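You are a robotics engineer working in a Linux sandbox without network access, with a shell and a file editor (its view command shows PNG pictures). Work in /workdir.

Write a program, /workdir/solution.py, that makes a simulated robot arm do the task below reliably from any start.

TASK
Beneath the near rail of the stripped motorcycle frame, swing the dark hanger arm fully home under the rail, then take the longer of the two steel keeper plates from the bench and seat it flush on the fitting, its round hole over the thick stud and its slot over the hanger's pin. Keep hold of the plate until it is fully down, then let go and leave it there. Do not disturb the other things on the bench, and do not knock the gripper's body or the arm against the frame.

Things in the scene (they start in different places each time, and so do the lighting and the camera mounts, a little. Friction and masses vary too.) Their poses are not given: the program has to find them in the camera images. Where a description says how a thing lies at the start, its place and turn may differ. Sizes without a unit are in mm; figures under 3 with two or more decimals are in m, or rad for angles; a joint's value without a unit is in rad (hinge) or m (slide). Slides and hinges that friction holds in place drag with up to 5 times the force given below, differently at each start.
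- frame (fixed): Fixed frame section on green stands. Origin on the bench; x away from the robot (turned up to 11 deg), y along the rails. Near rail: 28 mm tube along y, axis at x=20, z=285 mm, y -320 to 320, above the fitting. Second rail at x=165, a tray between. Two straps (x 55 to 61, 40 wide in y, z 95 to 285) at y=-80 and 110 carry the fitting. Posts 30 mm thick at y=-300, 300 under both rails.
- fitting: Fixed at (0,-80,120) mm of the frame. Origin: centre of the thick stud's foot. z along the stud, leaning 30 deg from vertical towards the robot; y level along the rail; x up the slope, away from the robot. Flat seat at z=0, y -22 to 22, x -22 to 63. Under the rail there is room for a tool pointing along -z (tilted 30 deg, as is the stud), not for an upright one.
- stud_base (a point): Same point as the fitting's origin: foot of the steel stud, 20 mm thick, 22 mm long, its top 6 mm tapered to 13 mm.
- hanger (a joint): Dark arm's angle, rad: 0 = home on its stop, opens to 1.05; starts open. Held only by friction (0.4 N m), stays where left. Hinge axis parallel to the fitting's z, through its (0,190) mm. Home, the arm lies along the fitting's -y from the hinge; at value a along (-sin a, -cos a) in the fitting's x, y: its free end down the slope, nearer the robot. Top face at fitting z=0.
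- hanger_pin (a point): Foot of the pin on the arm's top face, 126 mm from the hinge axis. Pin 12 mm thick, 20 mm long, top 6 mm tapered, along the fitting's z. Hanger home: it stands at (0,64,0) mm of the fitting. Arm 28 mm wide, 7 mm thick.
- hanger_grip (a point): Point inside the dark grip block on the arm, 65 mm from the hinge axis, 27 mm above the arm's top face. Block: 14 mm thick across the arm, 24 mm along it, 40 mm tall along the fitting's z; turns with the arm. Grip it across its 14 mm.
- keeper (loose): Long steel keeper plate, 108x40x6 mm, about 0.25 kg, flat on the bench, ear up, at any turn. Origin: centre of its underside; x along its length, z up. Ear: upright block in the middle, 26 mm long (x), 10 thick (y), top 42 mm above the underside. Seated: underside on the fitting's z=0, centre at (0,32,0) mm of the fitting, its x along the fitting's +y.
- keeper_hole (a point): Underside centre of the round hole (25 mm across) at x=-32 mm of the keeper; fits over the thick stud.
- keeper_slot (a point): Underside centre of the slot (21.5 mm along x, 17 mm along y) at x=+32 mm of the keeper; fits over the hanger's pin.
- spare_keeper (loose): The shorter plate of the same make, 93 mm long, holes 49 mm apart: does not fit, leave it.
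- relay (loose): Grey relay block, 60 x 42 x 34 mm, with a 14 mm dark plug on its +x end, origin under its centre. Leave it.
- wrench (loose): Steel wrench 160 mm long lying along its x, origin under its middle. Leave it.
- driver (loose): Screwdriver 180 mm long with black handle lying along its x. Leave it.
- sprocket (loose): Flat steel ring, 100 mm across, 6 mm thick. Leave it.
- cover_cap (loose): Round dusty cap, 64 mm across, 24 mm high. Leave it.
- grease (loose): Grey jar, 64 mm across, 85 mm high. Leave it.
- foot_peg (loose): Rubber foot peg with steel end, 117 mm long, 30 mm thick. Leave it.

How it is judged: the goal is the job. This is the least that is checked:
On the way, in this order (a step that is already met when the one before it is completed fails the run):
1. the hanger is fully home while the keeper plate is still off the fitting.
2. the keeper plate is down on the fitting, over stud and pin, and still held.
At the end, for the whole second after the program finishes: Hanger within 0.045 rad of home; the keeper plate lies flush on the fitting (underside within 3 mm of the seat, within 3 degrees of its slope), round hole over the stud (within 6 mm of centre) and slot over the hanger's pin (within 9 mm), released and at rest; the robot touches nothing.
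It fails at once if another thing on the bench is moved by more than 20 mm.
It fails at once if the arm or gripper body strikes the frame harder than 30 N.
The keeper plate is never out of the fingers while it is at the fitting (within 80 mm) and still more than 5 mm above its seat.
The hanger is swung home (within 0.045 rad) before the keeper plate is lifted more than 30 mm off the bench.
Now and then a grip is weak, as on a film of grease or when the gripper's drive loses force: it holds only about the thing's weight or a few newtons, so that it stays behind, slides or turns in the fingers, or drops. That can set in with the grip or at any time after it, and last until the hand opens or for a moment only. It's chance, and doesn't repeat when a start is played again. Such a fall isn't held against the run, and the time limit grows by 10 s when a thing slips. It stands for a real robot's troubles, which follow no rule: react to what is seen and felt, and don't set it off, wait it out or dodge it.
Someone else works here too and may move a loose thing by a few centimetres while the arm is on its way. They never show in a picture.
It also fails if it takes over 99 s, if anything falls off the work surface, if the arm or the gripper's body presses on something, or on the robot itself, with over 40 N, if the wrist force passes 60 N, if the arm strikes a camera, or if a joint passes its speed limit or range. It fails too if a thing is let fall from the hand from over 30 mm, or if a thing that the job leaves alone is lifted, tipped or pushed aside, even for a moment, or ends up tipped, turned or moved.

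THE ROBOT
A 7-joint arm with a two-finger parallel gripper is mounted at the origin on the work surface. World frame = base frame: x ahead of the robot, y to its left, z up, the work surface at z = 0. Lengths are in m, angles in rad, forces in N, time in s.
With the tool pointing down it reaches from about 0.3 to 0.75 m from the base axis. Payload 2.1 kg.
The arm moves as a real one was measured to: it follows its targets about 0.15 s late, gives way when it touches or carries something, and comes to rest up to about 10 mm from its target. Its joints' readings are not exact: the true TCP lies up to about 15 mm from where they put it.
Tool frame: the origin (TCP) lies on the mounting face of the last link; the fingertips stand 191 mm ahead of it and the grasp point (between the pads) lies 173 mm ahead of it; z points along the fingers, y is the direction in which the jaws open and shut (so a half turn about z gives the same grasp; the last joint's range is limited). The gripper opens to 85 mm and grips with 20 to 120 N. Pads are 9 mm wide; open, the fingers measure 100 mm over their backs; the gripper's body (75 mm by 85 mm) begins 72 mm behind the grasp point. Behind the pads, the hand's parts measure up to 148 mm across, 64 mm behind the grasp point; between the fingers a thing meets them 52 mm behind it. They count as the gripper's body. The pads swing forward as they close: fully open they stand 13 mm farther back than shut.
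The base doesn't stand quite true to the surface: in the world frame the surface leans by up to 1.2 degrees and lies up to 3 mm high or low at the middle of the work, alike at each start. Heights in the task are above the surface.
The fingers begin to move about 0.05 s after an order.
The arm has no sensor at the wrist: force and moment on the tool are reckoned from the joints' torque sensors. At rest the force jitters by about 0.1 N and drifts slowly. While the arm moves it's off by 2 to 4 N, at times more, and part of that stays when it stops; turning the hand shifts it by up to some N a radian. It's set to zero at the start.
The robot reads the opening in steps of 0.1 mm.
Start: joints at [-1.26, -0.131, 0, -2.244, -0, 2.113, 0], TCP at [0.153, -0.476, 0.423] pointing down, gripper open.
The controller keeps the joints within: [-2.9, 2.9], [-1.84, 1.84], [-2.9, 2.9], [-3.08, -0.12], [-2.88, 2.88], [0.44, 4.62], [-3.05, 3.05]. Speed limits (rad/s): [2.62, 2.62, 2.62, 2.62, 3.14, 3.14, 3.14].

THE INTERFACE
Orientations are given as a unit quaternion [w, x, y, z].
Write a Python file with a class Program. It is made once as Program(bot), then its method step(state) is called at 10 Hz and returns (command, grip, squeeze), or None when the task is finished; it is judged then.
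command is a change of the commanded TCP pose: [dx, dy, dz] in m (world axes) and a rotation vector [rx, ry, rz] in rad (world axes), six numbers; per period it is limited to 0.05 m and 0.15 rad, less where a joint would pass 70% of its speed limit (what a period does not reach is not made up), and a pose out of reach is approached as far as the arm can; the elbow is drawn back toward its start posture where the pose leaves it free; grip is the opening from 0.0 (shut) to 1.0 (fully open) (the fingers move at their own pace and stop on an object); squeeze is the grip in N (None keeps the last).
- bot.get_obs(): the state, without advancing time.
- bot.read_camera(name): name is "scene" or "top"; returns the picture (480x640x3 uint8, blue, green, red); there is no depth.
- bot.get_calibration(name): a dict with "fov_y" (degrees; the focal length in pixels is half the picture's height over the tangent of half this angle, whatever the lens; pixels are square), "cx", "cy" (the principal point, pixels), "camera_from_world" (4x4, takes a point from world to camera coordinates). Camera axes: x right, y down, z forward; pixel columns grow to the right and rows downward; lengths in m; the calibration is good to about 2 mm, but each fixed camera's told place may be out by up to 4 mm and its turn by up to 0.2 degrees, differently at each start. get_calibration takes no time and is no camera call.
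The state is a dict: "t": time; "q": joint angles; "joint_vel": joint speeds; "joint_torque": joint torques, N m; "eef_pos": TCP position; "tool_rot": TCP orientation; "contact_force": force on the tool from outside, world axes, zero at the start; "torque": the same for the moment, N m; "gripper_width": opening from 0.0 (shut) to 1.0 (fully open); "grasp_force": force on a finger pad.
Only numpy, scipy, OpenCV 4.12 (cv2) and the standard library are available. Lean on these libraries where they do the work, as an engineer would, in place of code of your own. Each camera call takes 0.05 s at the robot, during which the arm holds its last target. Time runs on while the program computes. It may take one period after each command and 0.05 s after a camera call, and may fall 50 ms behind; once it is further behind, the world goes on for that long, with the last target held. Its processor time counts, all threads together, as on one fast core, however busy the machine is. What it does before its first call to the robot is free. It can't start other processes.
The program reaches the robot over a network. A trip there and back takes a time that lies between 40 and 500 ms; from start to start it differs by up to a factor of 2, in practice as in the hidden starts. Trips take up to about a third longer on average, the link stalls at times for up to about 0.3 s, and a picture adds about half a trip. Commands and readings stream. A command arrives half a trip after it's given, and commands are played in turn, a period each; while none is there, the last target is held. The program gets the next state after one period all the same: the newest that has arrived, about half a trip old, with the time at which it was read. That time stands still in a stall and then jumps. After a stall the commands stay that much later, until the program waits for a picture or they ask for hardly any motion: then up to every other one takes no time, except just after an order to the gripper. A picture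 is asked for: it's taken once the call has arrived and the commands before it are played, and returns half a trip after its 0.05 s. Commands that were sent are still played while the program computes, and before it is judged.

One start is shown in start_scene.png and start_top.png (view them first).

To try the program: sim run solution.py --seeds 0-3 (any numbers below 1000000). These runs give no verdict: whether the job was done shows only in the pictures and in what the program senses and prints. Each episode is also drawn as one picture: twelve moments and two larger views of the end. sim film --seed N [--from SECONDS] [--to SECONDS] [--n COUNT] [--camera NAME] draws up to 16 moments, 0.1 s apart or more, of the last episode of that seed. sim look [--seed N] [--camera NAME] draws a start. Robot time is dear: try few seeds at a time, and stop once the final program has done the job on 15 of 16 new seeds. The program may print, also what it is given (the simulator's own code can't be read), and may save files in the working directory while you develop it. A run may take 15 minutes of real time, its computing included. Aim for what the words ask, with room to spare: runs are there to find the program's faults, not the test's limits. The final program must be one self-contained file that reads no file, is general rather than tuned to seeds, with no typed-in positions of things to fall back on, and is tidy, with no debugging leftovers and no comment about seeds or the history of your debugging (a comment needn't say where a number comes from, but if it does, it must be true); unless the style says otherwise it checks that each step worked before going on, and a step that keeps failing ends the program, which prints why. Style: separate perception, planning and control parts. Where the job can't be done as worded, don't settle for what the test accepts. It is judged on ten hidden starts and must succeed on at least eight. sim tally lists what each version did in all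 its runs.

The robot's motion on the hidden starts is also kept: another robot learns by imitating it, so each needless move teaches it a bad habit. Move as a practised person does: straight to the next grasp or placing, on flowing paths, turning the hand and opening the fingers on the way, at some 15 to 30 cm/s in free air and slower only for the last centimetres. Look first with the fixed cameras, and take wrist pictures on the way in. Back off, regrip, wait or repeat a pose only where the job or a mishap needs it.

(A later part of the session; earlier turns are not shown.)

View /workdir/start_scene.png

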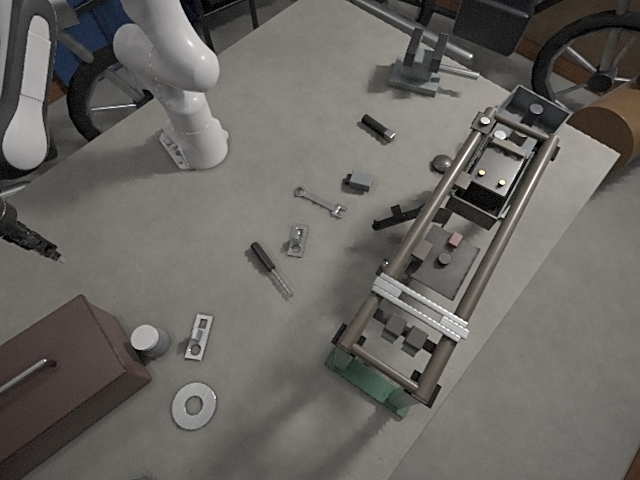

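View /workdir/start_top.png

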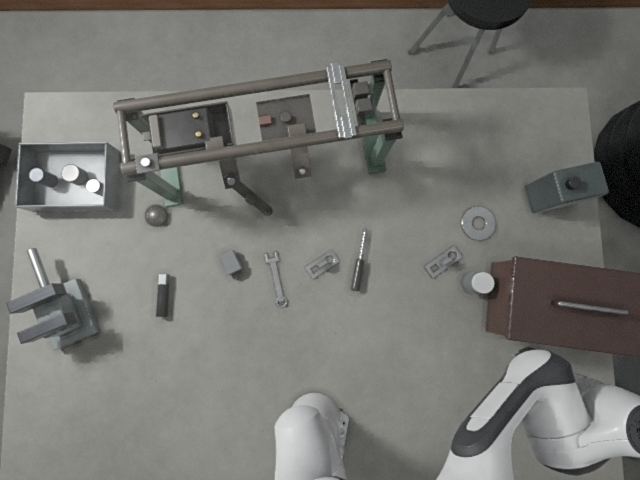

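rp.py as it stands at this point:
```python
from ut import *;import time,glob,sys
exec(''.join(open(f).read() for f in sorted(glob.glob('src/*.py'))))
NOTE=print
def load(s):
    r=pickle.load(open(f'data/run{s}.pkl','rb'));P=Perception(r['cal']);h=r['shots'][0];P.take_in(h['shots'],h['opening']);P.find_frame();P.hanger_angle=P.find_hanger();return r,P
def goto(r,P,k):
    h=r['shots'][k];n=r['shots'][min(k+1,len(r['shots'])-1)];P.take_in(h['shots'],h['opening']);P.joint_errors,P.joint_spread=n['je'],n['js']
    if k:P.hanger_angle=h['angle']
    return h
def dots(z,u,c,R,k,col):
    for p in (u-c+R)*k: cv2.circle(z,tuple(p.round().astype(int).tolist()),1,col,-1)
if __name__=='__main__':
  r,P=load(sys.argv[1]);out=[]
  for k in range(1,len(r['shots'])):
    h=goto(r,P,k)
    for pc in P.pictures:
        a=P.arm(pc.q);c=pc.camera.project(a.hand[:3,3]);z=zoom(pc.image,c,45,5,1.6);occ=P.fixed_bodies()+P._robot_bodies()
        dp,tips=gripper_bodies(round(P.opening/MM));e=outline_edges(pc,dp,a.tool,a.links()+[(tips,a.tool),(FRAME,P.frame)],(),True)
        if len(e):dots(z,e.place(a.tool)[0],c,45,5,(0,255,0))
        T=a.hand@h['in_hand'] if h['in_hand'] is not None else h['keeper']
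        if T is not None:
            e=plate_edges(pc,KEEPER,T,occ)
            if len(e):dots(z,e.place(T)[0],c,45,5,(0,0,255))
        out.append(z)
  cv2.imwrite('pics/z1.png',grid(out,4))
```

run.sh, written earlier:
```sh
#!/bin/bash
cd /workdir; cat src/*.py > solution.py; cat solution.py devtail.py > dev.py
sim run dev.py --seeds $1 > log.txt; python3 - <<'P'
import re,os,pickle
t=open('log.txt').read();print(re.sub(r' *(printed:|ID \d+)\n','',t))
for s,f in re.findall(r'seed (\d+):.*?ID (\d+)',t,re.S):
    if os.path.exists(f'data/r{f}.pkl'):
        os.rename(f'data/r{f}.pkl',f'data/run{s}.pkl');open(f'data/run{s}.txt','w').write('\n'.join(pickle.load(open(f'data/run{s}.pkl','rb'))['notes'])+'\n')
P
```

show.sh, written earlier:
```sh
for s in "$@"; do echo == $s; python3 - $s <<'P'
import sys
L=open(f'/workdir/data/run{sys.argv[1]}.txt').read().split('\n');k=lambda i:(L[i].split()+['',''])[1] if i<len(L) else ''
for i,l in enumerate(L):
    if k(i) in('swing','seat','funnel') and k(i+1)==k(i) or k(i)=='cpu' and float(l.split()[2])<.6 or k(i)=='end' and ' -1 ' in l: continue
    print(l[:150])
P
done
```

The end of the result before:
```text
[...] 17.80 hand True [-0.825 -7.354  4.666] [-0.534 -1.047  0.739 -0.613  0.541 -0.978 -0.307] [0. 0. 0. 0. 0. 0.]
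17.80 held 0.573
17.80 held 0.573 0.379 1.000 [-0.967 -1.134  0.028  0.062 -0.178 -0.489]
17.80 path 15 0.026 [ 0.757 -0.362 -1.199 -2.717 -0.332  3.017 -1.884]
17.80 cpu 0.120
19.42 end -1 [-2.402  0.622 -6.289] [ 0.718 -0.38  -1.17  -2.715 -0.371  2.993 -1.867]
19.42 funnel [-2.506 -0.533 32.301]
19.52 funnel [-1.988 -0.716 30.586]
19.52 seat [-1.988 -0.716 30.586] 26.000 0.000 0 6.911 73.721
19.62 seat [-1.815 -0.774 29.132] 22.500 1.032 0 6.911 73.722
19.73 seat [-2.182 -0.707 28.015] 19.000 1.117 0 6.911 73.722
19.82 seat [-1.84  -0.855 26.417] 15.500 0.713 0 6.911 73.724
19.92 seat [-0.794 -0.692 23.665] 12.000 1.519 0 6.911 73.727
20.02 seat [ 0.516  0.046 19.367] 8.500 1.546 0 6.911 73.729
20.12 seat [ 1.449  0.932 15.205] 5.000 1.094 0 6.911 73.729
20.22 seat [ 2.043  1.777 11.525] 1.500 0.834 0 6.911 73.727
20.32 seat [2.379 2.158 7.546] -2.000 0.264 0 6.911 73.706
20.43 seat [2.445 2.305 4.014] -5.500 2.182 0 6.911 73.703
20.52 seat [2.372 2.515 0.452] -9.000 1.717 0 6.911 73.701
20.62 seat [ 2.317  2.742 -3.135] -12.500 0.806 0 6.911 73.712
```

```bash
cd /workdir; sim film --seed 7 --from 19.6 --to 20.8 --n 6 --camera top; python3 rp.py 7; python3 - <<'E'
from rp import *
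r=pickle.load(open(f'data/run7.pkl','rb'))
for x in r['steps']:
    if 9.6<x[0]['t']: print(round(x[0]['t'],1),x[0]['q'].round(2),(difference(x[1],x[2])*1e3).round(),x[0]['contact_force'].round(),round(x[0]['gripper_width']*85,1),(x[3]*1e3).round())
h=r['shots'][-1]['shots'];print(h['top'][1],h['scene'][1])
E
```

View /workdir/pics/z1.png

```text
picture: /workdir/pics/part_1_7.png
10.2 [-0.27 -0.26  0.59 -2.88  0.47  2.99  1.35] [16.  1. -6.  6. -6. -2.] [-1.  0.  2.] 36.0 [ 1.  0.  2. -1. -6. -0.]
10.3 [-0.27 -0.26  0.59 -2.88  0.47  2.99  1.35] [ 26.   2. -15.   6.  -5.  -4.] [-1. -0.  2.] 36.0 [ 2.  0.  2. -0. -7. -0.]
10.4 [-0.27 -0.26  0.59 -2.88  0.46  2.99  1.35] [ 33.   3. -23.   7.  -4.  -7.] [-2.  0.  1.] 36.0 [ 2. -0.  2.  1. -8. -0.]
10.5 [-0.29 -0.24  0.6  -2.86  0.42  3.    1.38] [ 33.   4. -28.  10.  -0.  -8.] [-2.  0.  1.] 36.0 [ 2. -0.  2.  3. -7. -1.]
10.6 [-0.34 -0.2   0.63 -2.84  0.33  3.03  1.44] [ 28.   5. -28.  20.  -0.  -8.] [-0. -1.  1.] 36.0 [ 2. -0.  2.  3. -7. -1.]
10.7 [-0.43 -0.14  0.68 -2.82  0.19  3.05  1.54] [ 22.   6. -22.  30.  -5.  -7.] [-1. -1.  0.] 36.0 [ 2. -0.  2.  3. -7. -1.]
10.8 [-0.54 -0.08  0.74 -2.8   0.    3.08  1.68] [ 18.   6. -16.  34. -11.  -7.] [-1.  0.  0.] 36.0 [  2.   1.   3.  11. -10.  -1.]
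10.9 [-0.62 -0.04  0.78 -2.77 -0.21  3.09  1.84] [ 14.   5. -13.  32. -12.  -6.] [1. 0. 0.] 36.0 [  3.   2.   3.  17. -12.  -2.]
11.0 [-0.66  0.    0.77 -2.75 -0.4   3.1   1.98] [ 11.   4. -13.  27.  -7.  -4.] [ 0.  1. -0.] 36.0 [  3.   2.   3.  20. -12.  -2.]
11.1 [-0.65  0.03  0.74 -2.73 -0.51  3.11  2.07] [  8.   4. -15.  16.  -1.   1.] [-0. -1.  1.] 36.0 [  2.   2.   3.  20. -11.  -1.]
11.2 [-0.62  0.05  0.69 -2.72 -0.57  3.12  2.11] [  7.   4. -17.   4.   3.   4.] [-1. -1.  1.] 36.0 [  2.   2.   2.  19. -10.  -0.]
11.3 [-0.56  0.07  0.62 -2.71 -0.61  3.13  2.14] [  7.   3. -19.  -6.   3.   6.] [ 0. -1.  1.] 36.0 [  2.   3.   2.  17. -10.   1.]
11.4 [-0.53  0.08  0.59 -2.7  -0.63  3.13  2.16] [  7.   2. -20.  -9.   2.   6.] [ 0. -1.  1.] 36.0 [  2.   3.   2.  15. -10.   2.]
11.4 [-0.53  0.08  0.59 -2.7  -0.63  3.13  2.16] [  9.   2. -24.  -9.   2.   6.] [ 0. -1.  1.] 36.0 [  2.   3.   2.  15. -10.   2.]
11.4 [-0.53  0.08  0.59 -2.7  -0.63  3.13  2.16] [ 10.   3. -28.  -9.   2.   6.] [ 0. -1.  1.] 36.0 [  2.   3.   2.  15. -10.   2.]
11.7 [-0.29  0.13  0.32 -2.66 -0.76  3.14  2.28] [  8.  -0. -19. -10.  -6.   5.] [-0. -1.  1.] 36.0 [  2.   3.   2.  13. -12.   3.]
11.8 [-0.26  0.14  0.3  -2.66 -0.77  3.15  2.29] [  9.  -1. -23. -10.  -6.   5.] [-1.  0.  1.] 36.0 [  2.   2.   2.  11. -13.   4.]
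11.9 [-0.22  0.14  0.25 -2.65 -0.79  3.15  2.3 ] [ 10.  -0. -26.  -8.  -3.   6.] [-0. -0.  1.] 36.0 [  2.   2.   2.  10. -13.   5.]
12.0 [-0.17  0.15  0.2  -2.65 -0.81  3.16  2.32] [ 10.   0. -26.  -8.  -2.   6.] [ 0. -1.  1.] 36.0 [  2.   2.   2.   9. -13.   6.]
12.1 [-0.11  0.17  0.13 -2.64 -0.83  3.17  2.34] [  9.  -0. -22.  -9.  -2.   7.] [ 0. -0.  1.] 36.0 [  2.   2.   2.   8. -13.   7.]
12.2 [-0.02  0.19  0.05 -2.63 -0.86  3.19  2.37] [  7.   0. -17.  -9.  -1.   6.] [ 0. -0.  1.] 36.0 [  2.   2.   2.   6. -13.   7.]
12.3 [ 0.05  0.21 -0.03 -2.62 -0.87  3.21  2.39] [  5.  -0. -11. -10.  -0.   6.] [-1. -1.  1.] 36.0 [  3.   2.   2.   5. -13.   8.]
12.4 [ 0.11  0.23 -0.09 -2.61 -0.88  3.22  2.39] [ 4. -0. -6. -9. -1.  4.] [-1. -0.  1.] 36.0 [  3.   2.   2.   4. -13.   9.]
12.5 [ 0.15  0.25 -0.13 -2.6  -0.88  3.23  2.39] [ 2. -1. -2. -6. -1. -2.] [-1. -0.  1.] 36.0 [  3.   2.   2.   4. -13.   9.]
12.6 [ 0.18  0.25 -0.16 -2.6  -0.87  3.24  2.39] [ 1. -1. -1. -4.  0. -2.] [-0.  1.  1.] 36.0 [  3.   2.   2.   4. -13.   9.]
12.7 [ 0.2   0.25 -0.17 -2.6  -0.86  3.24  2.39] [ 1. -1. -1. -4.  1.  4.] [-0.  1.  1.] 36.0 [  3.   2.   2.   4. -13.   9.]
12.8 [ 0.21  0.25 -0.18 -2.6  -0.84  3.24  2.38] [-1. -1. -2. -3.  2.  6.] [-0. -0.  1.] 36.0 [  3.   2.   2.   4. -13.   9.]
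12.9 [ 0.23  0.25 -0.19 -2.6  -0.82  3.24  2.36] [-2. -1. -2. -1.  3.  7.] [-1. -0. -1.] 22.6 [  3.   2.   2.   4. -13.   9.]
13.0 [ 0.24  0.25 -0.2  -2.6  -0.79  3.25  2.34] [-6. -3. -2. -7. 14.  5.] [-7. -2. 26.] 9.4 [  2.   1.   0.   2. -10.  10.]
13.1 [ 0.24  0.25 -0.2  -2.6  -0.77  3.25  2.32] [-9. -3.  2. -8. 18.  4.] [-2. -3. 17.] 6.9 [ 0.  1. -1.  0. -6. 11.]
13.2 [ 0.25  0.25 -0.21 -2.6  -0.75  3.25  2.3 ] [-10.  -3.  11.  -8.  18.   4.] [-3. -2. 13.] 6.9 [-1.  0. -2. -1. -3. 11.]
13.3 [ 0.26  0.25 -0.21 -2.61 -0.73  3.25  2.28] [-12.  -3.  20.  -8.  18.   4.] [-3. -2. 13.] 6.9 [-2. -0. -3. -2. -1. 11.]
13.4 [ 0.26  0.25 -0.21 -2.61 -0.7   3.25  2.26] [-16.  -4.  29.  -8.  18.   4.] [-0.  0.  6.] 6.9 [-3. -1. -3. -3.  1. 11.]
13.5 [ 0.26  0.24 -0.21 -2.61 -0.69  3.25  2.24] [-33.  -9.  36. -20.  13.  40.] [ 1. -0.  3.] 6.9 [-4. -1. -3. -3.  4. 11.]
13.6 [ 0.26  0.23 -0.2  -2.63 -0.66  3.25  2.21] [0. 0. 0. 0. 0. 0.] [ 0. -0. -2.] 6.9 [-4. -1. -3. -3.  4. 11.]
13.7 [ 0.23  0.21 -0.16 -2.64 -0.63  3.23  2.17] [ 3. -1.  1.  1. -7. -1.] [-1. -0. -3.] 6.9 [-3. -1. -3. -3.  3.  9.]
13.8 [ 0.18  0.18 -0.1  -2.66 -0.57  3.2   2.13] [ 4. -1. -0.  1. -9. -2.] [ 1. -0. -2.] 6.9 [-3. -1. -3. -3.  3.  9.]
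13.9 [ 0.13  0.14 -0.04 -2.68 -0.5   3.18  2.05] [  5.  -1.  -0.   2.  -7. -11.] [ 2.  0. -2.] 6.9 [-3. -1. -3. -3.  3.  9.]
14.0 [ 0.11  0.1  -0.02 -2.72 -0.47  3.18  2.  ] [ 13.   2.   4.   6.  -5. -28.] [-2. -1. -0.] 6.9 [-3. -1. -3. -3.  3.  9.]
14.1 [ 0.12  0.09 -0.05 -2.73 -0.53  3.18  2.05] [  5.   2.  15.   7. -11. -13.] [-1. -1. -2.] 6.9 [-2.  0. -2. -0.  1.  2.]
14.2 [ 0.13  0.1  -0.06 -2.72 -0.54  3.18  2.06] [ -9.  -4.  23. -12. -20.  45.] [-2. -2. -2.] 6.9 [-0.  1. -1.  2. -2. -2.]
14.3 [ 0.12  0.1  -0.04 -2.72 -0.52  3.18  2.05] [-20. -12.  26. -38. -23. 107.] [-1. -0. -2.] 6.9 [ 1.  1. -1.  3. -3. -5.]
14.4 [ 0.08  0.09  0.01 -2.72 -0.43  3.17  1.98] [-32. -21.  25. -73. -27. 187.] [-0.  0. -3.] 6.9 [ 1.  1. -1.  3. -3. -5.]
14.5 [ 0.06  0.06  0.06 -2.72 -0.34  3.15  1.9 ] [ -42.  -31.   22. -113.  -34.  288.] [ 1.  0. -2.] 6.9 [ 1.  1. -1.  3. -3. -5.]
14.6 [ 0.06  0.01  0.08 -2.75 -0.25  3.13  1.81] [ -43.  -40.   18. -153.  -43.  389.] [ 1.  1. -2.] 6.9 [ 1.  1. -1.  3. -3. -5.]
14.7 [ 0.06 -0.04  0.08 -2.8  -0.19  3.13  1.72] [ -37.  -43.   16. -184.  -49.  470.] [ 0. -1. -1.] 6.9 [ 1.  1. -1.  3. -3. -5.]
14.8 [ 0.08 -0.09  0.05 -2.84 -0.15  3.13  1.62] [ -30.  -46.   15. -211.  -52.  535.] [ 0. -0. -1.] 6.9 [ 1.  1. -1.  3. -3. -5.]
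14.9 [ 0.11 -0.14  0.01 -2.88 -0.14  3.13  1.51] [ -25.  -47.   14. -234.  -52.  582.] [ 0.  1. -1.] 6.9 [ 1.  1. -1.  3. -3. -5.]
15.0 [ 0.14 -0.18 -0.04 -2.91 -0.14  3.13  1.41] [ -22.  -49.   14. -256.  -53.  624.] [-1.  1. -2.] 6.9 [ 1.  1. -1.  3. -3. -5.]
15.1 [ 0.16 -0.22 -0.1  -2.94 -0.16  3.12  1.27] [ -18.  -47.   12. -265.  -53.  635.] [-1.  1. -2.] 6.9 [ 1.  1. -1.  3. -3. -5.]
15.2 [ 0.17 -0.27 -0.16 -2.96 -0.2   3.11  1.15] [ -15.  -46.   11. -270.  -53.  639.] [-1.  1. -2.] 6.9 [ 1.  1. -1.  3. -3. -5.]
15.3 [ 0.18 -0.3  -0.21 -2.98 -0.25  3.09  1.04] [ -12.  -46.   10. -276.  -53.  645.] [-1.  0. -2.] 6.9 [ 1.  1. -1.  3. -3. -5.]
15.4 [ 0.19 -0.35 -0.27 -2.99 -0.31  3.07  0.9 ] [  -8.  -45.    8. -271.  -53.  630.] [-2.  2. -2.] 6.9 [ 1.  1. -1.  3. -3. -5.]
15.5 [ 0.2  -0.39 -0.32 -3.   -0.36  3.05  0.78] [  -5.  -44.    7. -270.  -56.  624.] [-2.  1. -2.] 6.9 [ 1.  1. -1.  3. -3. -5.]
15.6 [ 0.2  -0.42 -0.38 -3.01 -0.41  3.02  0.65] [  -2.  -43.    6. -268.  -60.  619.] [-2.  0. -3.] 6.9 [ 1.  1. -1.  3. -3. -5.]
15.7 [ 0.21 -0.46 -0.44 -3.01 -0.46  2.99  0.52] [   1.  -42.    5. -267.  -63.  613.] [-2.  1. -2.] 6.9 [ 1.  1. -1.  3. -3. -5.]
15.8 [ 0.22 -0.49 -0.49 -3.01 -0.51  2.97  0.39] [   4.  -42.    4. -268.  -64.  607.] [-1.  1. -2.] 6.9 [ 1.  1. -1.  3. -3. -5.]
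15.9 [ 0.23 -0.52 -0.54 -3.01 -0.55  2.95  0.26] [   6.  -41.    4. -271.  -64.  602.] [-1.  1. -3.] 6.9 [ 1.  1. -1.  3. -3. -5.]
16.0 [ 0.23 -0.55 -0.59 -3.01 -0.6   2.93  0.13] [   9.  -41.    4. -275.  -64.  598.] [-3.  1. -3.] 6.9 [ 1.  1. -1.  3. -3. -5.]
16.1 [ 0.24 -0.57 -0.64 -3.01 -0.64  2.92  0.  ] [  12.  -42.    4. -280.  -64.  594.] [-3.  2. -3.] 6.9 [ 1.  1. -1.  3. -3. -5.]
16.2 [ 0.25 -0.6  -0.69 -3.01 -0.67  2.9  -0.11] [  15.  -43.    4. -290.  -65.  601.] [-2.  1. -2.] 6.9 [ 1.  1. -1.  3. -3. -5.]
16.3 [ 0.27 -0.62 -0.74 -2.99 -0.71  2.88 -0.25] [  18.  -42.    2. -290.  -63.  590.] [-3.  1. -3.] 6.9 [ 1.  1. -1.  3. -3. -5.]
16.4 [ 0.28 -0.65 -0.79 -2.98 -0.74  2.85 -0.38] [  20.  -42.    1. -293.  -62.  590.] [-3.  1. -3.] 6.9 [ 1.  1. -1.  3. -3. -5.]
16.5 [ 0.3  -0.66 -0.83 -2.96 -0.78  2.83 -0.5 ] [  23.  -41.    0. -296.  -63.  590.] [-3.  1. -3.] 6.9 [ 1.  1. -1.  3. -3. -5.]
16.6 [ 0.32 -0.68 -0.88 -2.95 -0.81  2.81 -0.63] [  29.  -40.   -0. -301.  -64.  592.] [-3. -1. -3.] 6.9 [ 1.  1. -1.  3. -3. -5.]
16.7 [ 0.34 -0.7  -0.92 -2.93 -0.83  2.79 -0.75] [  36.  -38.   -1. -298.  -64.  580.] [-3.  1. -2.] 6.9 [ 1.  1. -1.  3. -3. -5.]
16.8 [ 0.36 -0.72 -0.96 -2.91 -0.86  2.77 -0.88] [  46.  -34.   -2. -280.  -59.  539.] [-3. -0. -3.] 6.9 [ 1.  1. -1.  3. -3. -5.]
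16.9 [ 0.38 -0.74 -1.   -2.89 -0.88  2.76 -1.  ] [  52.  -26.   -5. -235.  -48.  451.] [-4. -1. -3.] 6.9 [ 1.  1. -1.  3. -3. -5.]
17.0 [ 0.41 -0.75 -1.04 -2.87 -0.9   2.74 -1.13] [  51.  -18.   -9. -180.  -34.  344.] [-4. -1. -3.] 6.9 [ 1.  1. -1.  3. -3. -5.]
17.1 [ 0.44 -0.75 -1.07 -2.84 -0.91  2.74 -1.26] [  45.  -10.  -12. -124.  -20.  238.] [-5. -1. -3.] 6.9 [ 1.  1. -1.  3. -3. -5.]
17.2 [ 0.48 -0.75 -1.11 -2.81 -0.91  2.74 -1.36] [ 37.  -5. -15. -81.  -6. 149.] [-3. -1. -2.] 6.9 [ 1.  1. -1.  3. -3. -5.]
[ 0.5933 -0.6704 -1.1616 -2.7373 -0.8455  2.7716 -1.5554] [ 0.5933 -0.6499 -1.1575 -2.7355 -0.8233  2.7836 -1.5729]
```

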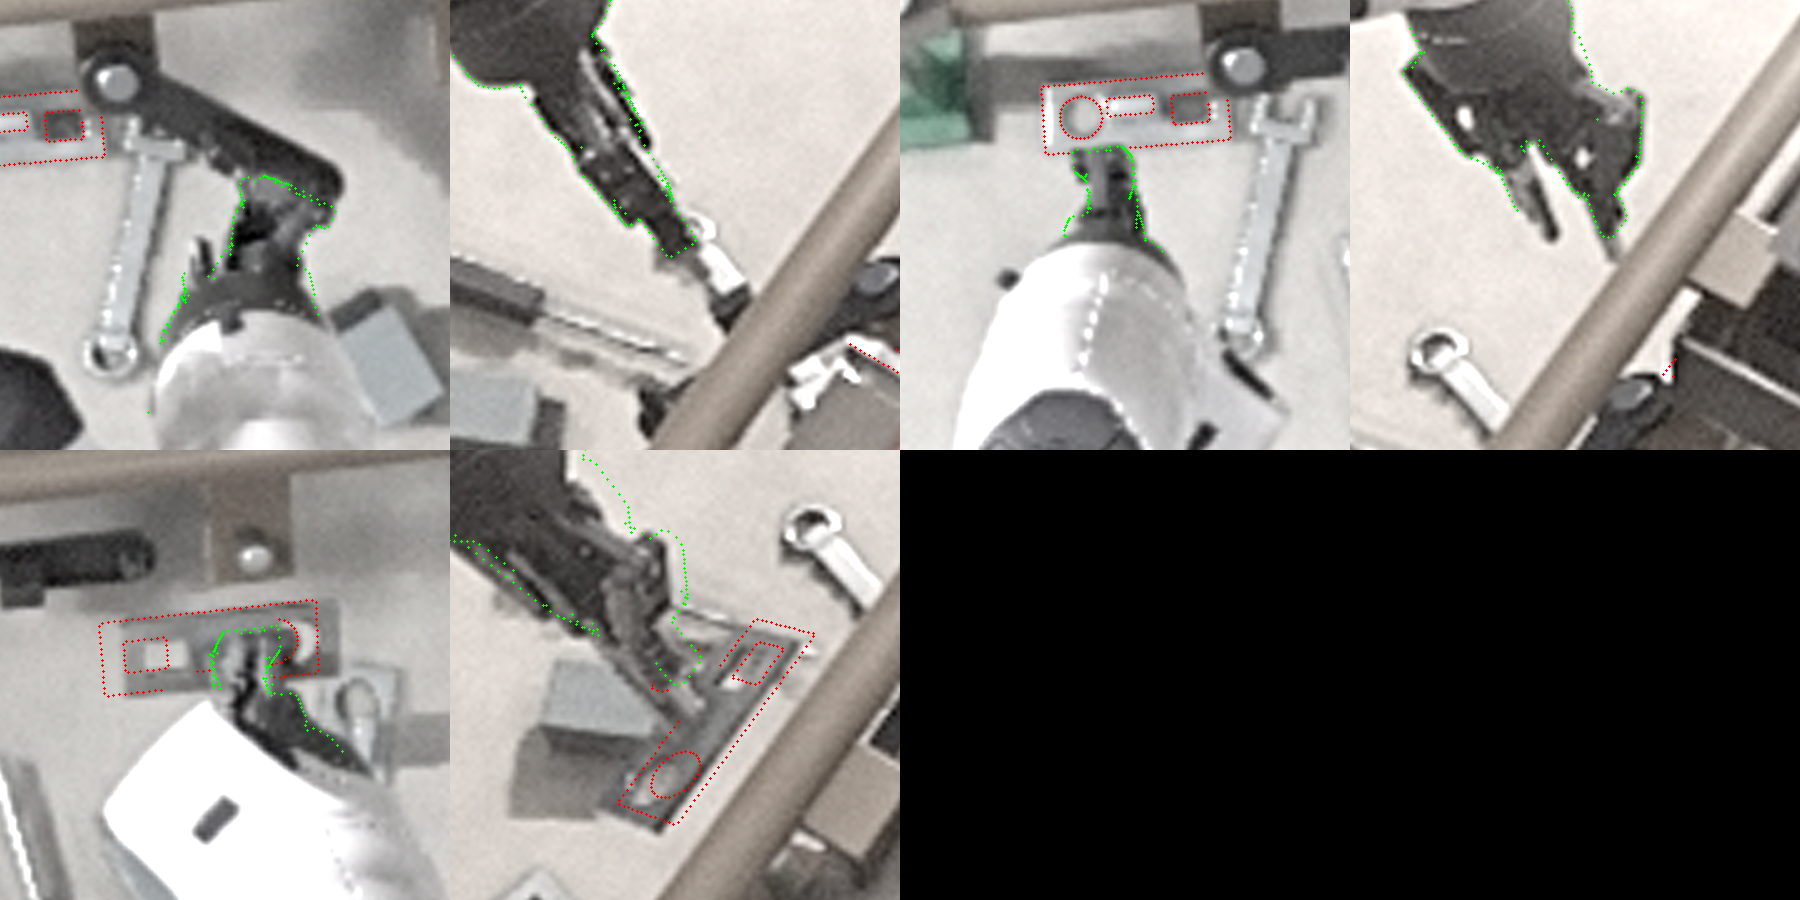

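View /workdir/pics/part_1_7.png

```bash
cd /workdir; cat > t9.py <<'E'
from rp import *
# free 6-dof hand pose per look
def meas(P,h,je):
    P.take_in(h['shots'],h['opening']);dp,tips=gripper_bodies(round(P.opening/MM))
    P.joint_errors=je;P.joint_spread=np.eye(7)*.6*DEG
    for _ in range(2):
        P.joint_spread=np.eye(7)*.6*DEG;ok=P.find_hand()
    q=P.pictures[1].q;a=P.arm(q);mv=np.linalg.norm(ArmPose(q).hand[:3,3]-ArmPose(P.pictures[0].q).hand[:3,3])
    return ok and mv<.004 and (q,difference(a.hand,ArmPose(q).hand))
D=[]
for s in sys.argv[1:]:
    if s=='p':
      log,shots=pickle.load(open('data/p2.pkl','rb'));P=Perception({c:shots[0][c+'_cal'] for c in('top','scene')});H=[dict(shots={c:(d[c][0],d['obs']['q']) for c in('top','scene')},opening=d['obs']['gripper_width']*.085,t=d['obs']['t']) for d in shots]
      P.take_in(H[0]['shots'],.036);P.find_frame();P.hanger_angle=.76;S=[d['obs'] for d in shots];je=np.array([-0.3,0,0.96,-0.15,0.9,-0.45,-0.45])*DEG
    else: r,P=load(s);H=r['shots'];S=[x[0] for x in r['steps']];je=H[-1]['je']
    for h in H[1:]:
        m=meas(P,h,je)
        if m:
            st=min(S,key=lambda x:abs(x['t']-h['t']));D.append((s,*m,st['joint_torque']));print(s,m[0].round(2),(m[1]*([1e3]*3+[1/DEG]*3)).round(1))
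pickle.dump(D,open('data/hm.pkl','wb'))
E
python3 t9.py p 0 4 7 8 9 108
```

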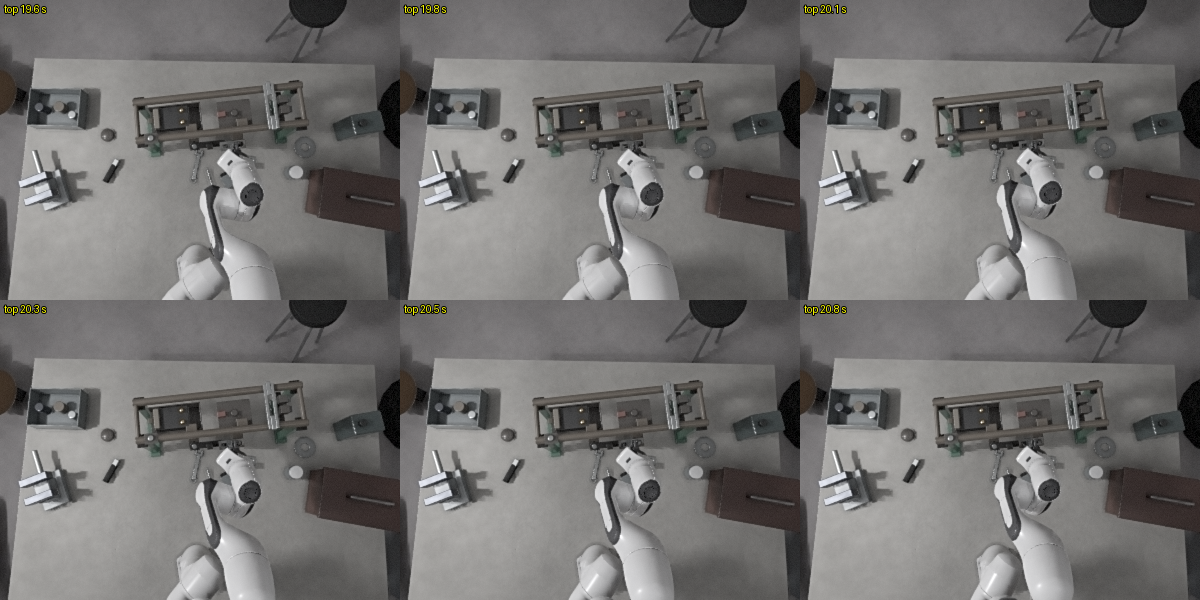

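```text
p [-0.83 -0.02  0.27 -2.48  0.02  2.45  0.99] [ 2.   9.4 -1.2  0.8  0.   0.5]
p [-0.58 -0.06  0.22 -2.61  0.02  2.53  0.43] [-0.4  8.3 -0.5  0.7  0.3  0. ]
p [-0.31 -0.07  0.2  -2.63  0.02  2.53 -0.12] [-2.3  7.4 -1.   0.6  0.5  0.8]
p [ 0.01 -0.07  0.22 -2.62  0.02  2.54 -0.55] [-3.7  4.8 -0.1  0.2  0.6  0.5]
p [ 0.24  0.01  0.2  -2.52  0.01  2.54 -1.11] [-6.1  5.2 -0.4  0.3  0.9  0.3]
p [ 0.39  0.02  0.17 -2.51  0.01  2.54 -1.78] [-6.1  4.2 -0.7  0.1  0.9  0.7]
p [ 0.1  -0.24  0.07 -2.72 -0.41  2.96 -1.53] [-3.3  2.9 -1.9 -0.2  0.6  0.1]
p [ 0.11 -0.24  0.06 -2.72 -0.45  2.96 -1.83] [-3.   3.4 -2.  -0.1  0.5  0.1]
p [ 0.04 -0.26 -0.06 -2.77 -0.07  3.01 -1.53] [-2.4  4.9 -2.5  0.1  0.5  0.2]
p [ 0.24  0.14 -0.62 -3.   -0.42  4.05 -1.48] [-0.6  2.7 -1.7 -0.   0.4 -0.1]
p [ 0.02  0.21 -0.48 -2.96 -0.61  4.22  0.14] [ 0.4  2.8 -1.7 -0.   0.2  0. ]
p [ 0.02  0.21 -0.48 -2.96 -0.61  4.22  0.14] [ 0.4  2.8 -2.2 -0.2  0.3  0.1]
p [-0.02  0.39 -0.64 -2.07 -2.33  3.92  1.92] [ 5.4  7.4 -0.2  0.6 -0.6  0.2]
0 [-0.64 -0.23  0.77 -2.77  0.01  3.09 -0.37] [-2.   1.   1.  -0.4  0.3  0.4]
0 [-0.25  0.25  0.61 -2.19 -0.18  2.39 -2.55] [-5.6  5.5  1.9  0.5  0.7  0.3]
0 [-0.36 -0.16  0.26 -2.71  0.38  3.07  1.27] [-3.1  4.9 -1.1  0.6  0.3 -0.2]
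4 [-0.74 -0.08  0.79 -2.61 -0.5   3.05 -0.11] [-4.5  1.  -0.3 -0.8  0.3  0.3]
4 [ 0.03 -0.04  0.16 -2.6   0.01  2.57 -1.99] [-8.8  3.3 -0.6  0.   0.8  0.1]
4 [-0.09 -0.06 -0.04 -2.61 -0.08  3.07 -1.48] [-6.9  5.  -3.2 -0.2  0.9  0.9]
7 [-0.46 -0.42  0.51 -2.88  1.13  2.88  1.08] [-6.5  4.6 -2.8  0.4  0.4  0.4]
7 [-0.27 -0.26  0.59 -2.88  0.47  2.99  1.34] [-7.8  1.  -2.3 -0.1  0.6  0.3]
7 [ 0.59 -0.65 -1.16 -2.74 -0.82  2.78 -1.57] [-3.3  4.4  1.4  0.3 -0.1  0.3]
8 [-0.36 -0.17  0.8  -2.53 -0.27  2.59 -0.06] [-3.8  0.5 -3.3 -0.5  0.6  0.5]
8 [-0.01 -0.11  0.09 -2.6   0.04  2.5   2.53] [-2.5  3.1 -0.1  0.3  0.5  0.3]
8 [ 0.4  -0.23 -0.41 -2.78 -0.5   3.08 -1.21] [-1.6  1.4 -1.3 -0.3  0.1  0.6]
9 [-0.33  0.33 -0.31 -1.99  0.37  2.12  0.77] [ 5.3 13.2  0.1  1.1 -0.6  0.1]
9 [-0.21 -0.09  0.28 -2.58 -0.56  2.98  2.31] [-2.4  5.  -0.   0.2  0.5 -0.5]
9 [ 0.04 -0.17  0.06 -2.6  -0.56  2.9   2.32] [-1.   3.8  1.7  0.1  0.2 -0.2]
108 [-0.51 -0.14  0.72 -2.52 -0.5   2.65 -0.24] [-6.9  0.7 -1.8 -0.5  0.6  0. ]
108 [-0.06 -0.45 -0.4  -2.66 -0.2   2.25 -1.76] [-2.6  5.2  2.1  0.4  0.4  0.5]
108 [-0.44 -0.17  0.55 -2.76 -1.49  2.81 -0.96] [-5.8  0.7 -3.4 -0.6  0.5  0.4]
108 [-0.52  0.42 -0.11 -2.13 -2.04  4.11 -3.01] [ 1.6  2.4  1.7 -0.2 -0.5 -0. ]
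```

```bash
cd /workdir && wc -l src/*.py && cat run.sh show.sh devtail.py ed.py && cat src/a_geom.py src/b_models.py
```

```bash
cd /workdir && cat src/c_edges.py src/d_percep.py
```

```bash
cd /workdir && cat src/e_plan.py
```

```bash
cd /workdir && cat src/f_ctrl.py src/g_task.py; sim tally
```

```text
  142 src/a_geom.py
  124 src/b_models.py
  150 src/c_edges.py
  255 src/d_percep.py
  283 src/e_plan.py
   85 src/f_ctrl.py
  311 src/g_task.py
 1350 total
#!/bin/bash
cd /workdir; cat src/*.py > solution.py; cat solution.py devtail.py > dev.py
sim run dev.py --seeds $1 > log.txt; python3 - <<'P'
import re,os,pickle
t=open('log.txt').read();print(re.sub(r' *(printed:|ID \d+)\n','',t))
for s,f in re.findall(r'seed (\d+):.*?ID (\d+)',t,re.S):
    if os.path.exists(f'data/r{f}.pkl'):
        os.rename(f'data/r{f}.pkl',f'data/run{s}.pkl');os.rename(f'data/r{f}.txt',f'data/run{s}.txt')
P
for s in "$@"; do echo == $s; python3 - $s <<'P'
import sys
L=open(f'/workdir/data/run{sys.argv[1]}.txt').read().split('\n');k=lambda i:(L[i].split()+['',''])[1] if i<len(L) else ''
for i,l in enumerate(L):
    if k(i) in('swing','seat','funnel') and k(i+1)==k(i) or k(i)=='cpu' and float(l.split()[2])<.6 or k(i)=='end' and ' -1 ' in l: continue
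    print(l[:150])
P
done

import pickle as _pk, time as _tm
np.set_printoptions(precision=3,suppress=True,linewidth=200)
_Base=Program
class Program(_Base):
    def __init__(s,bot):
        s._id=int(bot.get_calibration('top')['camera_from_world'][2,3]*1e9);s._rec={'cal':{c:bot.get_calibration(c) for c in('top','scene')},'shots':[],'steps':[],'notes':[]};print('ID',s._id)
        s._f=open('/workdir/data/r%d.txt'%s._id,'w')
        global NOTE;NOTE=s.note
        super().__init__(bot)
    def note(s,*a):
        s._rec['notes'].append('%.2f '%s.servo.state['t']+' '.join('%.3f'%x if isinstance(x,float) else str(x) for x in a));s._f.write(s._rec['notes'][-1]+'\n');s._f.flush()
    def take_pictures(s):
        super().take_pictures();w=s.world
        s._rec['shots'].append(dict(t=s.servo.state['t'],shots={c:(p.image,p.q) for c,p in zip(w.cameras,w.pictures)},opening=w.opening,in_hand=s.in_hand,keeper=w.keeper,angle=w.hanger_angle,je=w.joint_errors,js=w.joint_spread));_pk.dump(s._rec,open('/workdir/data/r%d.pkl'%s._id,'wb'))
    def step(s,st):
        t0=_tm.process_time()
        try: r=super().step(st)
        except Exception:
            import traceback;traceback.print_exc();s.note(traceback.format_exc());r=None
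        dt=_tm.process_time()-t0
        if dt>.1: s.note('cpu',dt)
        s._rec['steps'].append((st,s.servo.wanted,s.servo.hand,s.servo.bias,s.servo.offset,r))
        if r is None: s._rec['frame']=s.world.frame;_pk.dump(s._rec,open('/workdir/data/r%d.pkl'%s._id,'wb'))
        return r
def edit(f,*pairs):
    s=open(f).read()
    for a,b in zip(pairs[::2],pairs[1::2]):
        if isinstance(a,tuple):
            i=s.index(a[0]);j=s.index(a[1],i) if a[1] else len(s);s=s[:i]+b+s[j:]
        else:
            assert a in s,a
            s=s.replace(a,b)
    open(f,'w').write(s)
from collections import Counter, deque
from functools import lru_cache
from itertools import islice, product
from typing import NamedTuple

import cv2
import numpy as np
from scipy.interpolate import BPoly, PchipInterpolator
from scipy.optimize import least_squares
from scipy.spatial import ConvexHull
from scipy.spatial.transform import Rotation

cv2.setNumThreads(1)
MM = 1e-3
DEG = np.pi / 180


# ----------------------------------------------------------------------------------------------
# Geometry: poses are 4x4 matrices, bodies are unions of convex solids
# ----------------------------------------------------------------------------------------------

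def pose(xyz=(0, 0, 0), rotvec=(0, 0, 0)):
    T = np.eye(4)
    T[:3, :3] = cv2.Rodrigues(np.array(rotvec, float))[0]
    T[:3, 3] = xyz
    return T


def planar(x, y, yaw):
    return pose((x, y, 0), (0, 0, yaw))


def inverse(T):
    return np.linalg.inv(T)


def apply(T, points):
    """Points moved by a pose, or by each of a stack of poses."""
    return np.asarray(points) @ np.swapaxes(T[..., :3, :3], -1, -2) + (T[:3, 3] if T.ndim == 2 else T[:, None, :3, 3])


def difference(A, B):
    """Shift and rotation vector, in world axes, that take pose B to pose A."""
    return np.r_[A[:3, 3] - B[:3, 3], Rotation.from_matrix(A[:3, :3] @ B[:3, :3].T).as_rotvec()]


def displaced(T, delta):
    """Pose T shifted and turned about its own origin by delta, in world axes."""
    moved = pose(T[:3, 3] + delta[:3], delta[3:])
    moved[:3, :3] = moved[:3, :3] @ T[:3, :3]
    return moved


def unit(v):
    return v / np.maximum(np.linalg.norm(v, axis=-1, keepdims=True), 1e-12)


def box(xs, ys, zs):
    """Corners of a box; this and the shapes below take mm and give m."""
    return np.array([(x, y, z) for x in xs for y in ys for z in zs]) * MM


def ring(centre, radius, axis=2, sides=16):
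    angle = np.arange(sides) * 2 * np.pi / sides
    flat = np.c_[np.cos(angle), np.sin(angle), 0 * angle] * radius
    return (np.roll(flat, axis + 1, axis=1) + centre) * MM


def cylinder(start, end, radius, end_radius=None):
    """A cylinder or cone along one of the coordinate axes."""
    axis = int(np.argmax(np.abs(np.subtract(end, start))))
    return np.r_[ring(start, radius, axis), ring(end, end_radius or radius, axis)]


def rectangle(xs, ys, z):
    return box(xs, ys, (z,))[[0, 1, 3, 2]]


def sample_segments(starts, ends, spacing):
    """Points along segments, and the segment that each one lies on."""
    counts = np.maximum(np.round(np.linalg.norm(ends - starts, axis=1) / spacing), 1).astype(int)
    index = np.repeat(np.arange(len(counts)), counts)
    share = (np.arange(len(index)) - (np.cumsum(counts) - counts)[index] + 0.5) / counts[index]
    return starts[index] + share[:, None] * (ends - starts)[index], index


class Body:
    """Convex solids, each given by its corners, and closed lines drawn on them."""

    def __init__(self, solids, marks=()):
        self.solids = solids
        planes, ends, normals = [], [], []
        for corners in solids:
            hull = ConvexHull(corners)
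            planes.append(np.unique(hull.equations.round(6), axis=0))
            for face, others in enumerate(hull.neighbors):
                for k, other in enumerate(others):
                    pair = hull.equations[[face, other], :3]
                    if other > face and pair[0] @ pair[1] < 0.9999:
                        ends.append(corners[np.delete(hull.simplices[face], k)])
                        normals.append(pair)
        self.planes = np.concatenate(planes).astype(np.float32)
        self.first_plane = np.cumsum([0] + [len(p) for p in planes[:-1]])
        self.ends, self.normals = np.array(ends), np.array(normals)
        self.marks = np.array([edge for line in marks for edge in zip(line, np.roll(line, -1, 0))])

    def _heights(self, points):
        return self.planes[:, :3] @ np.asarray(points, np.float32).T + self.planes[:, 3:]

    def distance(self, points):
        """A lower bound on each point's distance from the body, negative inside."""
        return np.maximum.reduceat(self._heights(points), self.first_plane).min(axis=0)

    def hides(self, points, eye, behind_too=False):
        """Whether the line of sight from each point to the eye passes through the body."""
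        height = self._heights(points)
        fall = height - self._heights([eye])
        crossing = height / np.where(np.abs(fall) < 1e-9, 1e-9, fall)
        enter = np.maximum.reduceat(np.where(fall > 0, crossing, -np.inf), self.first_plane)
        leave = np.minimum.reduceat(np.where(fall > 0, np.inf, crossing), self.first_plane)
        return ((enter < leave) & (behind_too | (leave > 0))).any(axis=0)

    def outline(self, eye, spacing, merged):
        """Visible points on the solids' outlines, with outward directions across the line of sight.

        With merged, only the outline of the whole body is given.
        """
        facing = np.einsum("efk,ek->ef", self.normals, eye - self.ends[:, 0]) > 0
        rim = facing[:, 0] != facing[:, 1]
        ends = self.ends[rim]
        points, index = sample_segments(ends[:, 0], ends[:, 1], spacing)
        out = unit(np.cross((ends[:, 1] - ends[:, 0])[index], points - eye))
        out *= np.sign(np.sum(out * self.normals[rim].sum(axis=1)[index], axis=1))[:, None]
        seen = ~self.hides(points + out * (4 * MM if merged else 1 * MM), eye, merged)
        return points[seen], out[seen]

    def lines(self, eye, spacing):
        """Visible points on the marks, with directions across them."""
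        points, index = sample_segments(self.marks[:, 0], self.marks[:, 1], spacing)
        across = unit(np.cross((self.marks[:, 1] - self.marks[:, 0])[index], points - eye))
        seen = ~self.hides(points + (0, 0, 0.5 * MM), eye)
        return points[seen], across[seen]


# ----------------------------------------------------------------------------------------------
# Models: sizes are from the task's description or were measured in camera pictures
# ----------------------------------------------------------------------------------------------

FITTING = pose((0, -80 * MM, 120 * MM), (0, -30 * DEG, 0))      # in the frame
HINGE = FITTING @ pose((0, 190 * MM, 0))                        # in the frame
SEATED = FITTING @ planar(0, 32 * MM, 90 * DEG)                 # the keeper, in the frame
RED_BLOCK = np.array([92, -10, 259]) * MM                       # on the frame's tray
HANGER_OPEN = 1.05
HANGER_GRIP = np.array([0, -65, 27]) * MM                       # in the hanger
STUD_LENGTH = 22 * MM
PLATE_TOP = 6 * MM
EAR_THICKNESS = 10 * MM
BLOCK_THICKNESS = 14 * MM

FRAME_OUTLINE = Body(
    [cylinder((x, -320, 285), (x, 320, 285), 14) for x in (20, 165)]
    + [cylinder((25, y, 285), (160, y, 285), 9) for y in (-310, 310)]
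    + [box((20, 60), (y - 20, y + 20), (282, 288)) for y in (-80, 110)]
    + [box((82, 102), (-25, 5), (248, 260)),
       apply(FITTING, box((-22, 63), (-22, 22), (-6, 0))),
       apply(FITTING, box((-22, 63), (168, 212), (-13, -7))),
       apply(FITTING, cylinder((0, 190, 1), (0, 190, 5), 10))])
FRAME_FILLING = Body(
    [box((55, 61), (y - 20, y + 20), (95, 282)) for y in (-80, 110)]
    + [box((43, 143), (-120, 4), (241, 244)), box((42, 142), (75, 255), (190, 284)),
       box((5, 180), (-215, -165), (295, 308)), box((35, 150), (-250, -205), (250, 290)),
       box((0, 40), (240, 290), (290, 318))])
FRAME_STANDS = Body(
    [box((x - 15, x + 15), (y - 15, y + 15), (0, 255)) for x in (20, 165) for y in (-300, 300)]
    + [box((x - 22, x + 22), (y - 20, y + 20), (250, 272)) for x in (20, 165) for y in (-300, 300)]
    + [box((-12, 197), (y - 25, y + 25), (0, 14)) for y in (-300, 300)])
STUD = Body([apply(FITTING, cylinder((0, 0, 0), (0, 0, 22), 10))])
FRAME = Body(FRAME_OUTLINE.solids + FRAME_FILLING.solids + FRAME_STANDS.solids + STUD.solids)

HANGER = Body([np.r_[cylinder((0, 0, -7), (0, 0, 0), 14), cylinder((0, -126, -7), (0, -126, 0), 14)],
               box((-7, 7), (-77, -53), (0, 40)), cylinder((0, -126, 0), (0, -126, 18), 6)])


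def hanger_pose(frame, angle):
    return frame @ HINGE @ planar(0, 0, -angle)


def plate_body(length, hole_x):
    rim = 5.5
    return Body([box((-13, 13), (-5, 5), (6, 42))],
                [rectangle((-length / 2, length / 2), (-20, 20), rim), ring((-hole_x, 0, rim), 12.5),
                 rectangle((hole_x - 10.75, hole_x + 10.75), (-8.5, 8.5), rim),
                 rectangle((-13, 13), (-5, 5), 42)])


KEEPER = plate_body(108, 32)
SPARE = plate_body(93, 24.5)
END_SHAPES = [[Body(KEEPER.solids, [line]) for line in (        # either opening, at either end
    ring((x, 0, 3), 12.5, 2, 24), rectangle((x - 10.75, x + 10.75), (-8.5, 8.5), 3))] for x in (-32, 32)]
EAR = pose((0, 0, 28 * MM))                                     # where the pads hold the keeper
HALF_TURN = planar(0, 0, np.pi)

STROKE = 85 * MM
GRASP_POINT = pose((0, 0, 173 * MM))                            # in the tool frame
FINGERTIP = 18 * MM                                             # ahead of the grasp point
JOINT_RANGE = np.array([[-2.9, 2.9], [-1.84, 1.84], [-2.9, 2.9], [-3.08, -0.12],
                        [-2.88, 2.88], [0.44, 4.62], [-3.05, 3.05]])
JOINT_SPEEDS = np.array([2.62, 2.62, 2.62, 2.62, 3.14, 3.14, 3.14])
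JOINT_ORIGINS = [pose((a, 0, 0), (alpha * DEG, 0, 0)) @ pose((0, 0, d)) for a, d, alpha in (
    (0, 0.333, 0), (0, 0, -90), (0, 0.316, 90), (0.0825, 0, 90), (-0.0825, 0.384, -90), (0, 0, 90),
    (0.088, 0, 90))]
FLANGE = pose((0, 0, 0.107))


class ArmPose:
    """Poses of the arm's parts at given joint angles."""

    def __init__(self, q):
        self.q, self.joints, T = q, [], np.eye(4)
        for origin, angle in zip(JOINT_ORIGINS, q):
            T = T @ origin @ planar(0, 0, angle)
            self.joints.append(T)
        self.forearm = self.joints[4]
        self.wrist = self.joints[5] @ JOINT_ORIGINS[6]
        self.tool = T @ FLANGE
        self.hand = self.tool @ GRASP_POINT

    def jacobian(self, T):
        """Of the motion of a pose T that is fixed to the tool."""
        joints = np.array(self.joints)
        axes = joints[:, :3, 2]
        return np.c_[np.cross(axes, T[:3, 3] - joints[:, :3, 3]), axes].T

    def links(self):
        return [(FOREARM, self.forearm), (WRIST, self.wrist), (LAST_LINK, self.tool)]


FOREARM = Body([cylinder((0, 0, -400), (0, 0, -200), 60), box((-45, 45), (45, 128), (-260, 48))])
WRIST = Body([cylinder((0, 0, -60), (0, 0, 55), 44), cylinder((-88, -60, 0), (-88, 52, 0), 48),
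              box((-88, 0), (-40, 45), (-45, 45))])
WRIST_CAP = Body([np.r_[apply(pose((0.3 * MM, 0, -71.6 * MM), (0, -11.6 * DEG, 0)), ring((0, 0, 0), 34, 2, 24)),
                        ring((0, 0, -75.3), 20)]])
LAST_LINK = Body([cylinder((0, 0, -55), (0, 0, 0), 44),
                  apply(planar(0, 0, 45 * DEG), box((0, 88), (-32, 32), (-55, -7)))])


@lru_cache(None)
def gripper_bodies(opening_mm):
    """The gripper's dark parts and its bright fingertips, in the tool frame, up to half open."""
    def link(a, b, radius, half_width):
        return np.concatenate([ring((x, *end), radius, 0, 8) for end in (a, b) for x in (-half_width, half_width)])

    y, shut = opening_mm / 2, (42.5 - opening_mm) / 32.2
    z, elbow = 2 * shut, (60.7 - 3.6 * shut, 76.1 + 7.9 * shut)
    finger = [link((13.1, 75.9), (y + 8.3, 127.6 + z), 5.9, 11.3), link((31, 67), elbow, 3.9, 5.9),
              link(elbow, (y + 26.1, 121.2 + z), 5.6, 11.5),
              link((y + 26.1, 121.2 + z), (y + 8.3, 125.2 + z), 5, 11.5),
              box((-7.5, 7.5), (y + 6.8, y + 13), (128, 163.8 + z))]
    body = [cylinder((0, 0, 0), (0, 0, 46.1), 36.1),
            np.r_[box((-16.4, 16.4), (-33.8, 33.8), (50, 75)), box((-16.4, 16.4), (-19, 19), (95.5,))]]
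    tip = box((-7, 7), (y, y + 7), (136, 189 + z))
    return Body(body + finger + [part * (1, -1, 1) for part in finger]), Body([tip, tip * (1, -1, 1)])


def robot_bodies(arm, opening):
    return arm.links() + [(part, arm.tool) for part in gripper_bodies(round(opening / MM))]
```

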